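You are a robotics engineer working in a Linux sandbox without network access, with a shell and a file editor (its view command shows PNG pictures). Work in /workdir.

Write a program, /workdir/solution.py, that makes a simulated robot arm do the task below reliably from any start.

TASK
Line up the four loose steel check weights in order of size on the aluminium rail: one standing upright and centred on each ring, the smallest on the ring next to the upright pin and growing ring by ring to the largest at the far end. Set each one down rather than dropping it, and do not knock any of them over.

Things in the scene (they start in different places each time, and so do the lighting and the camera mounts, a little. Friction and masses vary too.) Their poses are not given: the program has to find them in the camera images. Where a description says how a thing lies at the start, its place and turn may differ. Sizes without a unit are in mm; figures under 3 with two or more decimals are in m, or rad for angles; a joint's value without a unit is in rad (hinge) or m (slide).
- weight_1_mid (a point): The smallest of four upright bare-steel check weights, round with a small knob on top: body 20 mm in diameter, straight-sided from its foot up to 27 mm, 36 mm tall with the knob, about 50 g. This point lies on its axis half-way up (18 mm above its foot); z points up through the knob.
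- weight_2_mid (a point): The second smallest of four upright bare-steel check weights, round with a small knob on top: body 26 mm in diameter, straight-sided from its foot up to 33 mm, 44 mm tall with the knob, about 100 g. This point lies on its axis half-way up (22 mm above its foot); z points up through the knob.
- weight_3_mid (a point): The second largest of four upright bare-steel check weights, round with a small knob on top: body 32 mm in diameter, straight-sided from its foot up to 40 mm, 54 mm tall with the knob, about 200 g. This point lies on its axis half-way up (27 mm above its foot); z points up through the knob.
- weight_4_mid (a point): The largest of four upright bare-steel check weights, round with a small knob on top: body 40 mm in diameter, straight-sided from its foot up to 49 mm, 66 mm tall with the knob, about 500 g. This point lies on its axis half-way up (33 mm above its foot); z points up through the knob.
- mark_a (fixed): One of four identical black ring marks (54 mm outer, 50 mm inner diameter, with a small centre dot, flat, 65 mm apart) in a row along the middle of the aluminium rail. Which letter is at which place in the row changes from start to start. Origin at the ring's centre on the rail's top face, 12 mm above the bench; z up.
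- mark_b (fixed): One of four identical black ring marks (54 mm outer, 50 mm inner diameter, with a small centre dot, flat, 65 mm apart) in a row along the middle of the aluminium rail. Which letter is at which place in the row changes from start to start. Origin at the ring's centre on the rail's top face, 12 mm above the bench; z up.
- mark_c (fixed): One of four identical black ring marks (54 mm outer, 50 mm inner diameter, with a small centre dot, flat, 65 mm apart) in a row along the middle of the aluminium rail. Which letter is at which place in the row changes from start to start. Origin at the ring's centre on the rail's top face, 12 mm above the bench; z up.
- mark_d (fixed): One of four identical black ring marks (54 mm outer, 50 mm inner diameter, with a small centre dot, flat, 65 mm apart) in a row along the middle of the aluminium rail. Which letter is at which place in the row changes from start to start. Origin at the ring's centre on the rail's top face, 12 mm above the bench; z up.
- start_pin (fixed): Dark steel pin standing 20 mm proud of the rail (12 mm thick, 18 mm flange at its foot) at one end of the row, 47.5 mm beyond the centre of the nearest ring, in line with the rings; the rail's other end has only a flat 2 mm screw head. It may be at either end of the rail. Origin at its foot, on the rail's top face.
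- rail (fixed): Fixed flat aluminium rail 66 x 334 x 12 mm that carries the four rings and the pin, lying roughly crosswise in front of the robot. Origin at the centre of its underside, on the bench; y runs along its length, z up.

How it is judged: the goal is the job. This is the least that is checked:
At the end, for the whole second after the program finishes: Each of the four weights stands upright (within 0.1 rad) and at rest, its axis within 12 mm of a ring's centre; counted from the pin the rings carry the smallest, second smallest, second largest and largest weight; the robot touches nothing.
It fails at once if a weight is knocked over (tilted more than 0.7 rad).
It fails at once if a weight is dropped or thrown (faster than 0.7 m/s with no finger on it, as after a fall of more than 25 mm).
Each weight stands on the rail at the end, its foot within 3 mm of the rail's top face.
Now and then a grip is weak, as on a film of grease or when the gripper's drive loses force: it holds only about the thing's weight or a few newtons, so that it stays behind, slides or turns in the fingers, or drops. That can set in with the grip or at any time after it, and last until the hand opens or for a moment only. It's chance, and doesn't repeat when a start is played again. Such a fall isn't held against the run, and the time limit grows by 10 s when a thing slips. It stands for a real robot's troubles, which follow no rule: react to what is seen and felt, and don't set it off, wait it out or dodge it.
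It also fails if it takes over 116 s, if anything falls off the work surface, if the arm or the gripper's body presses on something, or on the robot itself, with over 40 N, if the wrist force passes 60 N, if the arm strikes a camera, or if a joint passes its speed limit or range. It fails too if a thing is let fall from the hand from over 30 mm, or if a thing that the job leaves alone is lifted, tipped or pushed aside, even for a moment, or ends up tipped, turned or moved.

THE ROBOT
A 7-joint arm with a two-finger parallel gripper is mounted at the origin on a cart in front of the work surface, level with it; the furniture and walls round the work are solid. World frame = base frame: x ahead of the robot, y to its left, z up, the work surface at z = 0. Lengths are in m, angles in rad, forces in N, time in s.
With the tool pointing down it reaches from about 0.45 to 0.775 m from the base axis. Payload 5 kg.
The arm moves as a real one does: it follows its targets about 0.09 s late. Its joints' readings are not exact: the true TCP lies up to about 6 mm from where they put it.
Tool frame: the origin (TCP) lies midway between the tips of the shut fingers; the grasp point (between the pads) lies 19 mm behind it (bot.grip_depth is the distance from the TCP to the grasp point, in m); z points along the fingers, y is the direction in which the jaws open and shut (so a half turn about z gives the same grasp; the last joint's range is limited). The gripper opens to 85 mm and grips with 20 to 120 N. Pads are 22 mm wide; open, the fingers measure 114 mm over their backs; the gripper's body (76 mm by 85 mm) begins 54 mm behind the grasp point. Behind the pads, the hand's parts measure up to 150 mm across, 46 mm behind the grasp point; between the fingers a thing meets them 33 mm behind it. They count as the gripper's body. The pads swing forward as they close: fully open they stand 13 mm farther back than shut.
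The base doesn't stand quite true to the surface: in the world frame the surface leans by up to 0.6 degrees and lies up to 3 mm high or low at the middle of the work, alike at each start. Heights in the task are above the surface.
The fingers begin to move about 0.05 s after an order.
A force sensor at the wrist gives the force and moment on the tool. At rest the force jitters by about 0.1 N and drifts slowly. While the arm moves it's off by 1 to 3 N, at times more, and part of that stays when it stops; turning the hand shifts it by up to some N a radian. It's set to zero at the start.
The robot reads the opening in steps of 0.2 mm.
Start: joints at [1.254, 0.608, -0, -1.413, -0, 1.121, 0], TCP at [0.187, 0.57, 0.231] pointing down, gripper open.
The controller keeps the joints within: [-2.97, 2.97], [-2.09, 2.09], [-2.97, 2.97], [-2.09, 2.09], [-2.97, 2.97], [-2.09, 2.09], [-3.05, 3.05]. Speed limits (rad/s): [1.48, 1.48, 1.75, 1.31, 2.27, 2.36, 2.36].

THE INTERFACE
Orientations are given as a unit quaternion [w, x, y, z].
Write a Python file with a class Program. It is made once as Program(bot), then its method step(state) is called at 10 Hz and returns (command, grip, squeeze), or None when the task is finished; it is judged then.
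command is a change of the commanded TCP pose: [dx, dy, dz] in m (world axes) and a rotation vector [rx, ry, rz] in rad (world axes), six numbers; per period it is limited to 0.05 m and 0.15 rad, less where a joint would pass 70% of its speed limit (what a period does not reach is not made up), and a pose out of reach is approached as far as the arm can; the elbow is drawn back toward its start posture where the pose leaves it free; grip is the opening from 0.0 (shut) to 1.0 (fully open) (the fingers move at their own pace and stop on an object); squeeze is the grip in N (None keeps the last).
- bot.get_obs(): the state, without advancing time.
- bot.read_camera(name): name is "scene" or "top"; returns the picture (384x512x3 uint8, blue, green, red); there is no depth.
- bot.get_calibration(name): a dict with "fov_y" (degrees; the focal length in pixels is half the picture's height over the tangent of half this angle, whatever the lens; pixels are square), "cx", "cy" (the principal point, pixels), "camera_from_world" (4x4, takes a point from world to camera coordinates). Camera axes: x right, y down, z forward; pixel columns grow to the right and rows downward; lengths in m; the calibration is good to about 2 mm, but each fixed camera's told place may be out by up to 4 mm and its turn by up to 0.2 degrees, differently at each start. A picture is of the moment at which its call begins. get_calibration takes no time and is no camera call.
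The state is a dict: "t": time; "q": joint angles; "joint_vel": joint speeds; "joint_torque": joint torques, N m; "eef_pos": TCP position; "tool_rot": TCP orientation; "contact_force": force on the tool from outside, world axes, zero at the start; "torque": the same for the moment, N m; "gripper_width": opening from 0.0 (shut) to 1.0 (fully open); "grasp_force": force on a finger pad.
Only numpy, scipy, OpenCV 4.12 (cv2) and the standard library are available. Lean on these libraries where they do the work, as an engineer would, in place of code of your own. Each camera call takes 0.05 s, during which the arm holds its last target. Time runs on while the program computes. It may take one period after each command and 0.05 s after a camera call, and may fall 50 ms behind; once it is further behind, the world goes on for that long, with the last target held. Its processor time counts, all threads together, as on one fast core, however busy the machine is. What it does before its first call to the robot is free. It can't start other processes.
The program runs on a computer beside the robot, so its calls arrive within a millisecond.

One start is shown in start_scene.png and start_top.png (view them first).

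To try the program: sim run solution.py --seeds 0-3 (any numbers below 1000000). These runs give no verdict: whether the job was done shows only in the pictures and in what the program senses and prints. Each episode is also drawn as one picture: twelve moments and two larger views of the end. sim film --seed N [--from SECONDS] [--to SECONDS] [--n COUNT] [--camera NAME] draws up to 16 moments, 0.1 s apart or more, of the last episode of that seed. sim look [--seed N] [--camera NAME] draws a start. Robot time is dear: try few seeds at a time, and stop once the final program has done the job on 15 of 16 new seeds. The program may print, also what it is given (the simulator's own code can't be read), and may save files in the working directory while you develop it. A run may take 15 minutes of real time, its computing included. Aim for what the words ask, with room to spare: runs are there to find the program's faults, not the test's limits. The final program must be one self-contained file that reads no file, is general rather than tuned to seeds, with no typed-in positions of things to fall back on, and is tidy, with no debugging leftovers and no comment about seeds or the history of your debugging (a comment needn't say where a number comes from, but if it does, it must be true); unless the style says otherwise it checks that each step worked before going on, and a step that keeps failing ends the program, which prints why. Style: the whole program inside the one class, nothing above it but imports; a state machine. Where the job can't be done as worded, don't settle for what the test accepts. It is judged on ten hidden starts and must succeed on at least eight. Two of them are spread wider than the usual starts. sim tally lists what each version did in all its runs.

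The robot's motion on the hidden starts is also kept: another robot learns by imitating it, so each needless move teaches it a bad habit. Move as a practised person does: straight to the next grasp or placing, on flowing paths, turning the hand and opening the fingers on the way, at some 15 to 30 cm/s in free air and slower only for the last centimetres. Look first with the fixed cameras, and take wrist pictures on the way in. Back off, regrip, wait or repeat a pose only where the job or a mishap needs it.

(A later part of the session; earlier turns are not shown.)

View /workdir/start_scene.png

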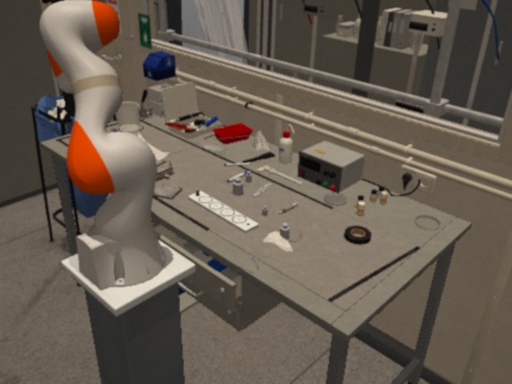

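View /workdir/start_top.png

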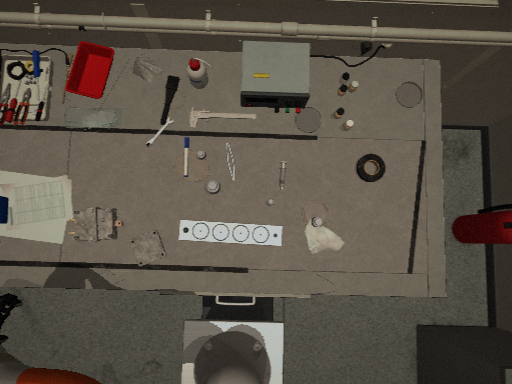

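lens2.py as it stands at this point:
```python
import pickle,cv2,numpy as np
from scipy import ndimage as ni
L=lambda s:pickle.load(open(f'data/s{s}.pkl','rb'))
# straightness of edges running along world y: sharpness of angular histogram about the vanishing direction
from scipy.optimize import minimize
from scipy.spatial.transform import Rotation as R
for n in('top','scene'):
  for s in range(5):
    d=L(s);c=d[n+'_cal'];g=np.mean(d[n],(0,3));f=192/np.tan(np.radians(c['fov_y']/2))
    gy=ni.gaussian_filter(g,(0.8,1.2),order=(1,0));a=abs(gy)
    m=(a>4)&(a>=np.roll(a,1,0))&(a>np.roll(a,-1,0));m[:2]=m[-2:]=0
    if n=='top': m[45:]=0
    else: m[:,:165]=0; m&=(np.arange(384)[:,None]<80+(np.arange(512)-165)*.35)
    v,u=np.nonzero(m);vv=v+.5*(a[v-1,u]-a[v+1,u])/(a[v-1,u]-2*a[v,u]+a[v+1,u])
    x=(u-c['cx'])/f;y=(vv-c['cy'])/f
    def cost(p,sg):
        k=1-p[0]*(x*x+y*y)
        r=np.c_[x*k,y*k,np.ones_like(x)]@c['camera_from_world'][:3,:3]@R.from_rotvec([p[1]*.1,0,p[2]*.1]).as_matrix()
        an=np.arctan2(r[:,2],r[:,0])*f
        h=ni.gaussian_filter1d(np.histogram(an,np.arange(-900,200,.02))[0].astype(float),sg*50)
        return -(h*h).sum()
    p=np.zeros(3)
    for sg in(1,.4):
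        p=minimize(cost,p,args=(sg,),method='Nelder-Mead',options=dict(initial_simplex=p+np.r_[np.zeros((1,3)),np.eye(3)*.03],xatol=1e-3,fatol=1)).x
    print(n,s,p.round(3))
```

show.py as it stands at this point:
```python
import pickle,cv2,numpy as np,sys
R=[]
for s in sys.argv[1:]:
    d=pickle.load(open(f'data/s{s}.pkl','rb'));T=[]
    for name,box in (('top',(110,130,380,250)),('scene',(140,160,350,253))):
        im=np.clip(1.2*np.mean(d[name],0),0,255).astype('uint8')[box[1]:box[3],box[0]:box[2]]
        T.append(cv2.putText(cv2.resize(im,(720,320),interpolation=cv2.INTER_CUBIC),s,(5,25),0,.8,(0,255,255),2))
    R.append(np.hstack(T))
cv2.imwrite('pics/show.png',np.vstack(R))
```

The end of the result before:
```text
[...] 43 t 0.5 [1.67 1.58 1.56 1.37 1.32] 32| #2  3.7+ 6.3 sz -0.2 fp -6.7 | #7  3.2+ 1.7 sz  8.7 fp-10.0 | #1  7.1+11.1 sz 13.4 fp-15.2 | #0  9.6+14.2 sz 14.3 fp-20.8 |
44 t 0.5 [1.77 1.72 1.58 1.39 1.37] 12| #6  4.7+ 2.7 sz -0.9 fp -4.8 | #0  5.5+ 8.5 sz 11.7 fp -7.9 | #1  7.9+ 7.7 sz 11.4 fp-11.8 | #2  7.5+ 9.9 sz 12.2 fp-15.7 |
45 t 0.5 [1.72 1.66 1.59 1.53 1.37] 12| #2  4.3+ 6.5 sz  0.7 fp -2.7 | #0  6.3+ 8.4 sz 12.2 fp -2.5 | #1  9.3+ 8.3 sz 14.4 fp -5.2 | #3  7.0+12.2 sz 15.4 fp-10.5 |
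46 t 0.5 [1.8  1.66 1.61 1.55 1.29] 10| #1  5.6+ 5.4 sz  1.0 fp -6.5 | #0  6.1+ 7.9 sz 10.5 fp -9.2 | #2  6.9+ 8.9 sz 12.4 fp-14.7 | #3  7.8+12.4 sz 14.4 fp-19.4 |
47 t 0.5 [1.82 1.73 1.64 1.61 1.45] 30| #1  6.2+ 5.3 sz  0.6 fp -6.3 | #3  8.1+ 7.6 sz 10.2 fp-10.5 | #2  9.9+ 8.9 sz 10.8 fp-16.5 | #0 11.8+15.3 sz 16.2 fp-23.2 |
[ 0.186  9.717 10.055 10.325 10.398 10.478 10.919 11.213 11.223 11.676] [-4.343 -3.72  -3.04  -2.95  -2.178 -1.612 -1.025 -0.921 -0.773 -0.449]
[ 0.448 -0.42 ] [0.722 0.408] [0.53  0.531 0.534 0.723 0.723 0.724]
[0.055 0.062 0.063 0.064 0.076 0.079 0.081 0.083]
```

```bash
cd /workdir; python3 show.py 42 27 12 31; python3 -c "
import numpy as np;M=np.load('M.npy');print(M[[42,27,12,31]][...,3:].round(3))"
```

View /workdir/pics/show.png

```text
[[[ 0.448  0.408]
  [ 0.621 -0.008]
  [ 0.617  0.114]
  [ 0.697 -0.062]]

 [[ 0.476 -0.268]
  [ 0.617  0.103]
  [ 0.584  0.017]
  [ 0.659  0.253]]

 [[ 0.512 -0.222]
  [ 0.663  0.085]
  [ 0.682 -0.182]
  [ 0.651  0.294]]

 [[ 0.57   0.018]
  [ 0.619 -0.281]
  [ 0.647  0.325]
  [ 0.693 -0.05 ]]]
```

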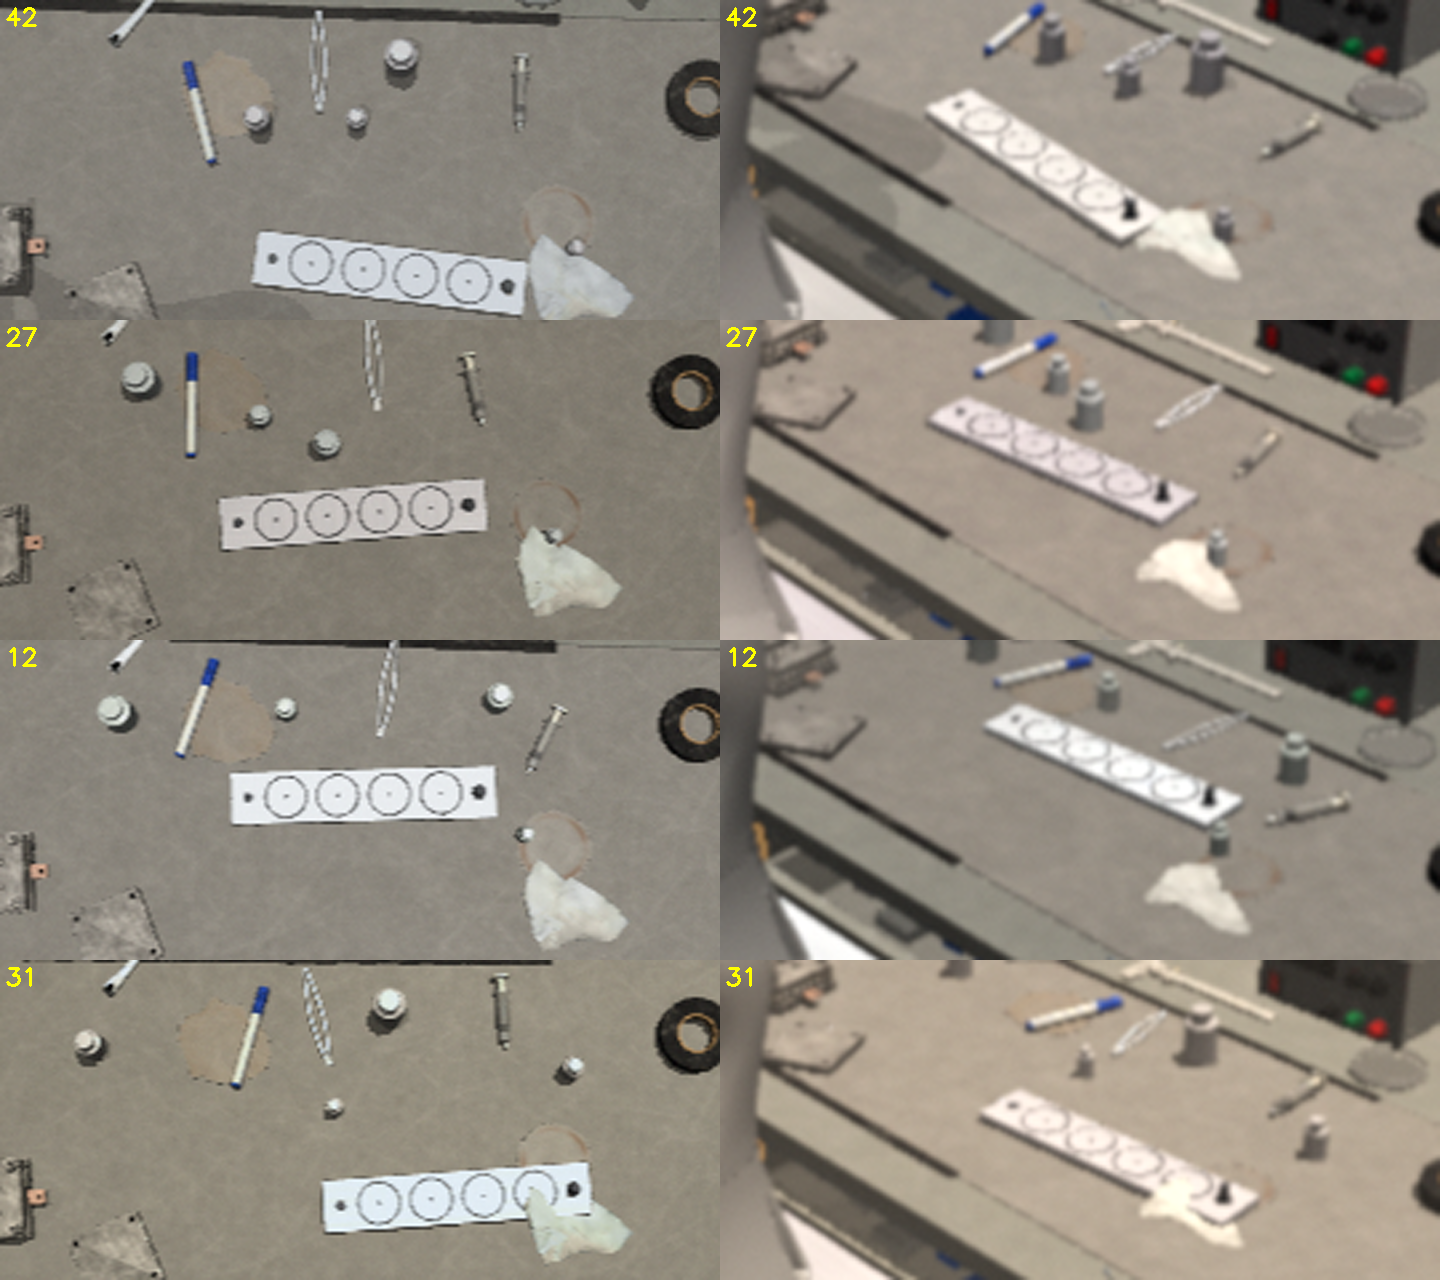

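```bash
cd /workdir; cat > solution.py <<'E'
import cv2
import numpy as np
from scipy import ndimage, optimize
from scipy.spatial.transform import Rotation


class Program:
    """Stands four check weights on the rail's rings, the smallest next to the pin."""

    # The parts, smallest weight first.
    RADIUS = (0.010, 0.013, 0.016, 0.020)
    SHOULDER = (0.027, 0.033, 0.040, 0.049)
    HEIGHT = (0.036, 0.044, 0.054, 0.066)
    KNOB = 0.62                                  # knob radius over body radius
    RAIL_TOP = 0.012
    RAIL_HALF = (0.167, 0.033)
    RING_AT = (np.arange(4) - 1.5) * 0.065       # along the rail, from its middle
    RING_RADIUS = 0.026
    PIN_AT, PIN_RADIUS, PIN_HEIGHT = 0.145, 0.009, 0.020

    # Vision.
    CAMERAS = ("top", "scene")
    BLUR = {"top": 0.55, "scene": 0.65}          # pixels
    REACH = (0.40, 0.80)
    SURE, FAINT = 6.0, 1.0                       # evidence for a weight

    # ------------------------------------------------------------------ camera geometry

    def calibrate(self, cam):
        cal = self.bot.get_calibration(cam)
        f = 192 / np.tan(np.radians(cal["fov_y"]) / 2)
        lens = np.array([[f, 0, cal["cx"]], [0, f, cal["cy"]], [0, 0, 1]])
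        self.matrix[cam] = lens @ np.asarray(cal["camera_from_world"])[:3]

    def project(self, cam, xy, z):
        m = self.matrix[cam]
        h = xy @ m[:, :2].T + np.asarray(z)[..., None] * m[:, 2] + m[:, 3]
        return h[..., :2] / h[..., 2:]

    def unproject(self, cam, pixel, z):
        m = self.matrix[cam]
        h = np.linalg.solve(np.c_[m[:, :2], m[:, 2] * z + m[:, 3]], np.r_[pixel, 1])
        return h[:2] / h[2]

    @staticmethod
    def grid(centre, half, step):
        counts = np.round(np.broadcast_to(half, 2) / step)
        axes = [c + step * np.arange(-n, n + 1) for c, n in zip(centre, counts)]
        return np.stack(np.meshgrid(*axes, indexing="ij"), -1)

    def workspace(self, step):
        """A grid over the bench ahead of the robot, and which of its points are within reach."""
        xy = self.grid((0.58, 0), (0.28, 0.56), step)
        distance = np.linalg.norm(xy, axis=-1)
        return xy, (distance > self.REACH[0]) & (distance < self.REACH[1])

    @staticmethod
    def axes(angle):
        return np.array([[np.cos(angle), np.sin(angle)], [-np.sin(angle), np.cos(angle)]])

    @staticmethod
    def sample(image, pixels):
        return cv2.remap(image, pixels.astype(np.float32), None, cv2.INTER_CUBIC, borderMode=cv2.BORDER_REPLICATE)

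    @staticmethod
    def colours(bgr):
        """Brightness and two colour differences, the latter amplified because they are faint."""
        ycc = cv2.cvtColor(bgr.astype(np.float32), cv2.COLOR_BGR2YCrCb)
        return (ycc - np.float32([0, 0.5, 0.5])) * np.float32([1, 3.5, 3.5])

    def photograph(self, cam, frames=1):
        bgr = np.mean([self.bot.read_camera(cam) for _ in range(frames)], axis=0, dtype=np.float32)
        self.view[cam] = cv2.GaussianBlur(self.colours(bgr), (0, 0), 0.55 if cam == "top" else 0.3)
        return bgr.round().astype(np.uint8)

    # ------------------------------------------------------------------ finding the rail

    def ring_ink(self, distance):
        return np.exp(-0.5 * ((distance - self.RING_RADIUS) / 0.002) ** 2).astype(np.float32)

    def find_rings(self, cam, xy, angles):
        """The row of rings that fits best on the grid xy: (x, y, angle) and its correlation with the picture."""
        step = xy[1, 0, 0] - xy[0, 0, 0]
        grey = np.log(self.view[cam][..., 0] + 20)
        lines = np.minimum(cv2.morphologyEx(grey, cv2.MORPH_BLACKHAT, np.ones((5, 5))), 0.4)
        ring = self.ring_ink(np.linalg.norm(self.grid((0, 0), 0.030, step), axis=-1))
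        flat = self.sample(lines, self.project(cam, xy, self.RAIL_TOP))
        single = np.pad(cv2.matchTemplate(flat, ring, cv2.TM_CCOEFF_NORMED), len(ring) // 2)
        rows = []
        for angle in angles:
            shifts = np.outer(self.RING_AT, self.axes(angle)[0]) / step
            score = sum(np.roll(single, s, (0, 1)) for s in shifts.round().astype(int))
            rows.append((score.max(), *xy.reshape(-1, 2)[score.argmax()], angle))
        guess = np.array(max(rows)[1:])

        local = self.grid((0, 0), (0.129, 0.029), 0.0015)
        ink = self.ring_ink(np.hypot(np.abs(local[..., :1] - self.RING_AT).min(-1), local[..., 1]))

        def mismatch(pose):
            seen = self.sample(lines, self.project(cam, pose[:2] + local @ self.axes(pose[2]), self.RAIL_TOP))
            return -np.corrcoef(seen.ravel(), ink.ravel())[0, 1]

        simplex = guess + np.vstack([np.zeros(3), np.diag([0.002, 0.002, 0.015])])
        fit = optimize.minimize(mismatch, guess, method="Nelder-Mead",
                                options=dict(initial_simplex=simplex, xatol=5e-4, fatol=5e-4))
        return fit.x, -fit.fun

    def pin_likeness(self, xy):
        """Above zero where the dark spot at xy is more like the pin than like the flat screw head."""
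        def darkness(cam, spot, around):
            grey = self.view[cam][..., 0]
            return 1 - self.sample(grey, spot[None]).mean() / np.median(self.sample(grey, around[None]))

        circle = self.axes(np.linspace(0, 2 * np.pi, 16, endpoint=False))[0].T
        around = {cam: self.project(cam, xy + 0.016 * circle, self.RAIL_TOP) for cam in self.CAMERAS}
        flange = darkness("top", self.project("top", xy + 0.0075 * circle, self.RAIL_TOP), around["top"])
        middle = darkness("top", self.project("top", xy + 0.002 * circle, self.RAIL_TOP), around["top"])
        shaft = darkness("scene", self.project("scene", xy, self.RAIL_TOP + np.linspace(0.012, 0.018, 4)),
                         around["scene"])
        return flange + shaft - middle

    def find_rail(self):
        """Sets the rings' places, counted from the pin, and brings the scene camera into line with the top one."""
        pose, fit = self.find_rings("top", self.workspace(0.002)[0], np.arange(0, np.pi, 0.025))
        side_pose, side_fit = self.find_rings("scene", self.grid(pose[:2], 0.16, 0.002), pose[2:])
        shift = self.project("scene", side_pose[:2], self.RAIL_TOP) - self.project("scene", pose[:2], self.RAIL_TOP)
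        self.info = fit, side_fit, shift
        if fit < 0.4 or side_fit < 0.2 or np.linalg.norm(shift) > 7:
            return False
        self.matrix["scene"][:2] += np.outer(shift, self.matrix["scene"][2])
        self.rail, along = pose[:2], self.axes(pose[2])[0]
        self.pins = [self.pin_likeness(self.rail + s * self.PIN_AT * along) for s in (1, -1)]
        if self.pin_likeness(self.rail + self.PIN_AT * along) > self.pin_likeness(self.rail - self.PIN_AT * along):
            along = -along
        self.rail_angle = pose[2]
        self.pin = self.rail - self.PIN_AT * along
        self.rings = self.rail + np.outer(self.RING_AT, along)
        return True

    def support(self, xy):
        """Height of what a weight at xy stands on."""
        local = (xy - self.rail) @ self.axes(self.rail_angle).T
        return self.RAIL_TOP * np.all(np.abs(local) < self.RAIL_HALF, axis=-1)

    # ------------------------------------------------------------------ finding the weights

    def bright_spots(self, count):
        """Pixels of the roundest lone bright spots in the top picture, best first."""
        xy, reachable = self.workspace(0.002)
        pixels = self.project("top", xy, np.mean(self.HEIGHT))
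        grey = self.view["top"][..., 0]
        bright = self.sample(np.clip((grey / self.bench[..., 0] - 1.04) / 0.12, 0, 1), pixels)
        slope = np.array(np.gradient(self.sample(np.log(grey + 20), pixels)))
        slope /= np.sqrt((slope ** 2).sum(0) + 0.05 ** 2)
        offset = self.grid((0, 0), 0.036, 0.002)
        r = np.linalg.norm(offset, axis=-1) + 1e-9
        score = np.zeros(reachable.shape)
        for radius in (0.0075, 0.010, 0.013, 0.018):
            rim = np.exp(-0.5 * ((r - radius) / 0.0013) ** 2)
            disc, around = r < radius - 0.001, (r > radius + 0.005) & (r < radius + 0.016)
            roundness = sum(cv2.filter2D(slope[i], -1, -rim / rim.sum() * offset[..., i] / r) for i in (0, 1))
            loneness = cv2.filter2D(bright, -1, disc / disc.sum() - 3 * around / around.sum())
            score = np.maximum(score, roundness + loneness)
        peak = (score == ndimage.maximum_filter(score, 15)) & reachable
        return pixels[peak][np.argsort(-score[peak])[:count]]

    def draw_weight(self, cam, k, xy, foot):
        """Weight k as the camera would see it: its pixels (from the shoulder's centre), how fully it covers
        them, and the terms of a linear model of its shading."""
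        circle = self.axes(np.linspace(0, 2 * np.pi, 24, endpoint=False))[0].T * self.RADIUS[k]
        scale = np.array([1, 1, 0.9 * self.KNOB, self.KNOB])[:, None, None]
        level = np.array([0, self.SHOULDER[k], self.SHOULDER[k], self.HEIGHT[k]])[:, None]
        rims = self.project(cam, xy + circle * scale, foot + level)
        rims -= rims[1].mean(0)
        radius = rims[1, :, 0].max()
        corner = np.floor(rims.min((0, 1))) - 2
        size = (np.ceil(rims.max((0, 1))) + 3 - corner).astype(int)
        canvas = np.zeros((size[1] * 8, size[0] * 8, 4), np.uint8)
        rims = np.round(((rims - corner) * 8 + 3.5) * 16).astype(np.int32)
        for face, channel in zip((rims[:2], rims[1], rims[2:], rims[3]), 255 * np.eye(4)):
            cv2.fillConvexPoly(canvas, cv2.convexHull(face.reshape(-1, 2)), channel.tolist(), shift=4)
        faces = cv2.resize(canvas, tuple(size), interpolation=cv2.INTER_AREA).astype(np.float32) / 255
        faces = cv2.GaussianBlur(faces, (0, 0), self.BLUR[cam])
        covered = faces.sum(-1) > 0.05
        pixels, faces = np.argwhere(covered)[:, ::-1] + corner, faces[covered]
        u, v = (pixels.T / radius).astype(np.float32)[..., None]
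        shading = np.hstack([faces, faces[:, :3] * u, faces[:, :3] * (v if cam == "top" else u * u)])
        return pixels, faces.sum(-1, keepdims=True), shading

    def cut_out(self, cam, k, places, foot):
        """The picture and the background under weight k at each of some neighbouring places."""
        pixels, cover, shading = self.draw_weight(cam, k, places.mean(0), foot)
        at = self.project(cam, places, foot + self.SHOULDER[k])[:, None] + pixels
        return self.sample(self.view[cam], at), self.sample(self.background[cam], at), cover, shading

    def learn_shading(self, weights):
        """Fits the look of the steel in the present light to some weights, given as (k, xy)."""
        for cam in self.CAMERAS:
            terms, colours = [], []
            for k, xy in weights:
                seen, behind, cover, shading = self.cut_out(cam, k, xy[None], 0)
                terms.append(shading * cover)
                colours.append((seen[0] - (1 - cover) * behind[0]) * cover)
            a, b = np.vstack(terms), np.vstack(colours)
            even = np.outer(np.arange(a.shape[1]) < 4, b.sum(0) / a[:, :4].sum())
            fitted = even + np.linalg.solve(a.T @ a + 0.2 * np.eye(a.shape[1]), a.T @ (b - a @ even))
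            self.steel[cam] = fitted.astype(np.float32)

    def evidence(self, cam, k, places, foot):
        """How much better weight k explains the picture at each place than the background, lit or in shadow."""
        seen, behind, cover, shading = self.cut_out(cam, k, places, foot)
        spread = (0.045 * (behind[..., 0].mean() + seen[..., 0] + 20)) ** 2

        def misfit(expected, bare):
            error = expected - seen
            ee, eb, bb = (np.einsum("...c,...c", a, b) for a, b in ((error, error), (error, bare), (bare, bare)))
            shade = np.clip(eb / (bb + 1e-3), 0, 0.55)
            shaded = np.log1p(np.abs(ee - 2 * shade * eb + shade ** 2 * bb) / spread) + 0.6 + shade
            return np.minimum(np.log1p(ee / spread), shaded)

        bare = (1 - cover) * behind
        gain = np.minimum(misfit(behind, behind), 2) - misfit(bare + shading @ self.steel[cam], bare)
        return gain.sum(-1) / (1000 * self.RADIUS[k])

    def best_place(self, k, places, foot=0, cameras=CAMERAS):
        places = places.reshape(-1, 2)
        score = sum(self.evidence(cam, k, places, foot) for cam in cameras)
        return score.max(), places[score.argmax()]

    def fit_at_knob(self, k, pixel):
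        return self.best_place(k, self.grid(self.unproject("top", pixel, self.HEIGHT[k]), 0.006, 0.002))

    def guess_size(self, pixel):
        """The (k, xy) that best explains a knob seen at this pixel, with the shading fitted to it alone."""
        trials = []
        for k in range(4):
            xy = self.unproject("top", pixel, self.HEIGHT[k])
            for _ in range(2):
                self.learn_shading([(k, xy)])
                score, xy = self.best_place(k, self.grid(xy, 0.004, 0.002))
            trials.append((score * self.RADIUS[k], k, xy))
        return max(trials)[1:]

    def assign_sizes(self, knobs):
        """Gives each size one of the knobs: the four scores and places."""
        fits = [[self.fit_at_knob(k, pixel) for pixel in knobs] for k in range(4)]
        worth = np.array([[score * r for score, _ in row] for row, r in zip(fits, self.RADIUS)])
        chosen = optimize.linear_sum_assignment(np.maximum(worth, 0.01 * worth), maximize=True)
        scores, places = zip(*(fits[k][i] for k, i in zip(*chosen)))
        return np.array(scores), np.array(places)

    def sweep(self, k, taken):
        """Tries weight k wherever the top picture has the knob's colour; finds it on a bright background too."""
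        xy, possible = self.workspace(0.003)
        knob = self.steel["top"][3]
        pixels = self.project("top", xy, self.HEIGHT[k])
        seen = self.sample(self.view["top"], pixels)
        possible &= np.linalg.norm((seen - knob) / [0.3, 0.15, 0.15], axis=-1) < knob[0]
        possible &= (seen[..., 0] > 1.1 * self.sample(self.bench, pixels)[..., 0]) & (self.support(xy) == 0)
        for other in taken:
            possible &= np.linalg.norm(xy - other, axis=-1) > 0.03
        places = xy[possible]
        tile = np.floor(places / 0.08) @ [100, 1]
        fits = [self.best_place(k, places[tile == t]) for t in np.unique(tile)]
        return max(fits, key=lambda fit: fit[0], default=(-np.inf, xy[0, 0]))

    def find_weights(self):
        knobs = self.bright_spots(7)
        self.learn_shading([self.guess_size(pixel) for pixel in knobs[:2]])
        scores, places = self.assign_sizes(knobs)
        for _ in range(3):
            sure = np.flatnonzero(scores >= min(self.SURE, scores.max()))
            self.learn_shading([(k, places[k]) for k in sure])
            knobs = list(self.project("top", places, self.HEIGHT))
            scores, places = self.assign_sizes(knobs)
            if scores.min() > self.SURE:
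                break
            doubtful = scores.argmin()
            for k in range(max(doubtful - 1, 0), min(doubtful + 2, 4)):
                pixel = self.project("top", self.sweep(k, np.delete(places, doubtful, 0))[1], self.HEIGHT[k])
                if np.linalg.norm(knobs - pixel, axis=1).min() > 4:
                    knobs.append(pixel)
            scores, places = self.assign_sizes(knobs)
            if scores.min() > self.FAINT:
                break
        self.scores = scores
        self.weights = np.array([self.best_place(k, self.grid(xy, 0.003, 0.0006))[1] for k, xy in enumerate(places)])
        return scores.min() > self.FAINT

    def survey(self):
        for cam in self.CAMERAS:
            self.calibrate(cam)
            picture = self.photograph(cam, 2)
            self.background[cam] = self.colours(cv2.medianBlur(picture, 25))
            if cam == "top":
                self.bench = self.colours(cv2.medianBlur(picture, 61) + 0.01)
        return self.find_rail() and self.find_weights()
E
cp solution.py visfull.py
cat > t5.py <<'E'
import pickle,time,sys,glob,importlib,cv2,numpy as np
from multiprocessing import Pool
P=importlib.import_module(sys.argv[1] if len(sys.argv)>1 else 'visfull').Program
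cv2.setNumThreads(1)
np.set_printoptions(precision=2,suppress=True,linewidth=200)
class Bot:
    grip_depth=.019
    def __init__(s,d): s.d=d;s.i=0
    def read_camera(s,n): s.i+=1;return s.d[n][s.i%len(s.d[n])]
    def get_calibration(s,n): return s.d[n+'_cal']
    def get_obs(s): return s.d['obs']
def run(s):
    v=P.__new__(P);v.bot=Bot(pickle.load(open(f'data/s{s}.pkl','rb')));v.matrix={};v.view={};v.background={};v.steel={}
    t=time.process_time();ok=v.survey();t=time.process_time()-t
    if not hasattr(v,'weights'): return f'{s} FAIL {v.info}',np.zeros((4,2)),np.zeros((4,2))
    D=np.array([v.best_place(k,v.grid(p,.007,.0005),0,['scene'])[1]-v.best_place(k,v.grid(p,.004,.0005),0,['top'])[1] for k,p in enumerate(v.weights)])
    return f'{s} {ok} {t:.2f} {np.r_[v.info]} pin {np.array(v.pins)} {v.scores}',v.weights,D
if __name__=='__main__':
    R=Pool(4).map(run,range(48));M=np.load('M.npy')
    for (o,w,D),m in zip(R,M): print(o,np.linalg.norm(w-m[:,3:],axis=1).max().round(3))
    W=np.vstack([r[1] for r in R]);D=np.vstack([r[2] for r in R])*1000
    A=np.c_[np.ones(len(W)),W-[.5,0]];c=np.linalg.lstsq(A,D)[0];print(c,(D-A@c).std(0))
E
OMP_NUM_THREADS=1 python3 t5.py
```

```text
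0 True 0.32 [ 0.91  0.56 -0.22 -0.93] pin [ 0.48 -0.44] [ 9.09 12.7  16.35 22.22] 0.002
1 True 0.32 [ 0.91  0.56  1.55 -1.42] pin [ 0.44 -0.46] [11.16 14.92 16.99 23.4 ] 0.002
2 True 0.33 [ 0.91  0.61 -1.7  -1.26] pin [ 0.49 -0.35] [ 7.98 10.26 13.58 18.27] 0.001
3 True 0.33 [ 0.9   0.59 -0.63 -1.02] pin [-0.44  0.46] [10.04 13.02 15.51 20.13] 0.002
4 True 0.33 [ 0.92  0.51 -0.14 -0.67] pin [-0.3   0.41] [13.39 14.61 18.95 23.04] 0.002
5 True 0.56 [ 0.91  0.61 -0.25 -0.86] pin [-0.45  0.48] [ 9.04 13.33 16.89 13.53] 0.002
6 True 0.32 [ 0.93  0.52 -0.63 -1.69] pin [ 0.42 -0.42] [10.54 13.98 18.31 23.69] 0.001
7 True 0.64 [ 0.93  0.57 -0.3  -0.34] pin [ 0.45 -0.49] [ 8.64  9.99  5.77 12.02] 0.002
8 True 0.34 [ 0.91  0.58  0.9  -1.77] pin [ 0.47 -0.46] [12.69 14.43 16.85 28.65] 0.002
9 True 0.34 [ 0.91  0.58 -1.59 -1.5 ] pin [-0.45  0.4 ] [10.97 14.18 18.79 20.91] 0.001
10 True 0.33 [ 0.91  0.47  0.5  -2.18] pin [-0.32  0.32] [13.16 17.21 21.01 23.61] 0.003
11 True 0.34 [ 0.92  0.56 -0.17 -0.35] pin [-0.14  0.48] [10.25 15.63 17.47 18.34] 0.002
12 True 0.49 [ 0.91  0.48  1.14 -0.4 ] pin [-0.39  0.45] [ 9.09 10.88 15.19 18.8 ] 0.002
13 True 0.34 [ 0.9   0.55 -0.19 -1.03] pin [ 0.54 -0.4 ] [11.22 16.75 19.4  23.33] 0.002
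14 True 0.35 [ 0.91  0.6   0.04 -1.73] pin [ 0.44 -0.54] [12.63 15.49 17.22 23.37] 0.002
15 True 0.33 [ 0.92  0.56  1.69 -1.34] pin [ 0.55 -0.39] [ 7.61 11.78 16.97 20.2 ] 0.001
16 True 0.33 [ 0.91  0.53  0.21 -2.21] pin [ 0.48 -0.3 ] [10.57 12.3  15.03 22.47] 0.002
17 True 0.33 [ 0.91  0.4  -0.05 -1.1 ] pin [-0.27  0.47] [10.68 14.88 17.53 21.03] 0.002
18 True 0.33 [ 0.92  0.52  1.78 -0.44] pin [-0.37  0.32] [10.69 14.76 20.65 23.35] 0.001
19 True 0.33 [ 0.91  0.59 -0.79  1.2 ] pin [ 0.48 -0.48] [ 6.33  6.23  8.79 16.93] 0.003
20 True 0.34 [ 0.91  0.56  0.23 -1.93] pin [ 0.44 -0.49] [12.88 15.16 17.89 22.58] 0.004
21 True 0.34 [ 0.91  0.5  -0.18 -2.53] pin [ 0.47 -0.41] [ 8.99 14.01 15.95 18.46] 0.002
22 True 0.34 [ 0.92  0.47 -0.42  0.23] pin [-0.24  0.35] [10.95 13.93 18.23 23.84] 0.002
23 True 0.34 [ 0.88  0.54 -0.5  -1.53] pin [ 0.43 -0.38] [11.57 14.71 20.36 22.89] 0.003
24 True 0.34 [0.92 0.47 0.96 0.95] pin [-0.27  0.46] [ 8.66 12.   15.45 19.21] 0.002
25 True 0.36 [ 0.92  0.51  1.07 -0.1 ] pin [-0.6   0.42] [ 9.27 13.1  15.62 19.01] 0.002
26 True 0.35 [ 0.91  0.51 -0.72 -0.21] pin [ 0.57 -0.37] [11.34 14.77 18.65 21.82] 0.002
27 True 0.52 [ 0.91  0.51 -1.08 -0.66] pin [-0.36  0.39] [ 4.17 13.8  19.14 22.72] 0.001
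28 True 0.34 [0.92 0.5  0.05 0.19] pin [-0.22  0.35] [ 8.97  9.59 16.41 19.61] 0.002
29 True 0.34 [ 0.93  0.57  2.32 -1.83] pin [-0.4  0.4] [13.14 17.22 21.2  26.51] 0.003
30 True 0.35 [ 0.91  0.46  1.   -1.57] pin [-0.32  0.49] [ 7.44 13.15 13.39 17.21] 0.002
31 True 0.34 [ 0.87  0.53 -1.26 -0.29] pin [-0.36  0.34] [ 8.21  9.99  6.81 17.71] 0.001
32 True 0.34 [0.92 0.61 0.93 0.95] pin [ 0.49 -0.38] [ 8.34 10.61 10.61 16.13] 0.002
33 True 0.52 [ 0.92  0.55  1.66 -0.64] pin [ 0.37 -0.35] [ 5.46 10.08 12.69 16.12] 0.002
34 True 0.34 [ 0.91  0.43 -1.18 -1.24] pin [-0.24  0.36] [ 8.68 13.77 14.62 17.47] 0.001
35 True 0.34 [0.9  0.62 1.87 0.19] pin [ 0.52 -0.02] [ 9.07 14.27 17.45 23.92] 0.003
36 True 0.36 [ 0.93  0.53  0.97 -2.88] pin [-0.4   0.46] [12.76 15.76 17.67 24.77] 0.002
37 True 0.35 [0.92 0.55 0.48 0.58] pin [ 0.37 -0.5 ] [10.99 14.43 16.11 23.09] 0.002
38 True 0.35 [0.92 0.6  1.19 0.79] pin [-0.28  0.46] [ 8.18 12.72 16.53 21.03] 0.002
39 True 0.34 [ 0.9   0.46  1.66 -1.16] pin [-0.22  0.36] [12.37 15.54 20.77 20.87] 0.003
40 True 0.35 [ 0.92  0.43 -0.82 -3.61] pin [-0.25  0.51] [ 9.15 11.49 11.88 19.77] 0.002
41 True 0.34 [ 0.88  0.58  1.49 -1.04] pin [-0.48  0.46] [11.09 13.33 17.34 21.69] 0.002
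42 True 0.51 [0.91 0.5  0.11 0.  ] pin [-0.22  0.47] [ 5.83 11.24 13.2  18.74] 0.691
43 True 0.58 [ 0.92  0.56 -0.31 -2.68] pin [-0.46  0.37] [ 9.66  3.59 18.22 23.63] 0.002
44 True 0.54 [ 0.91  0.49 -0.61 -1.71] pin [-0.5  0.4] [ 8.08 12.66 14.76 19.33] 0.002
45 True 0.35 [ 0.91  0.55 -3.7  -0.78] pin [ 0.49 -0.44] [10.92 14.88 16.98 22.96] 0.001
46 True 0.34 [ 0.92  0.46 -0.39  0.42] pin [-0.31  0.34] [ 9.04 12.93 16.4  23.42] 0.002
47 True 0.34 [ 0.92  0.51 -0.87 -0.54] pin [-0.27  0.36] [10.93 14.83 18.34 26.95] 0.001
[[-0.9  -0.61]
 [-5.37 -2.54]
 [ 8.75  6.23]] [1.27 1.33]
```

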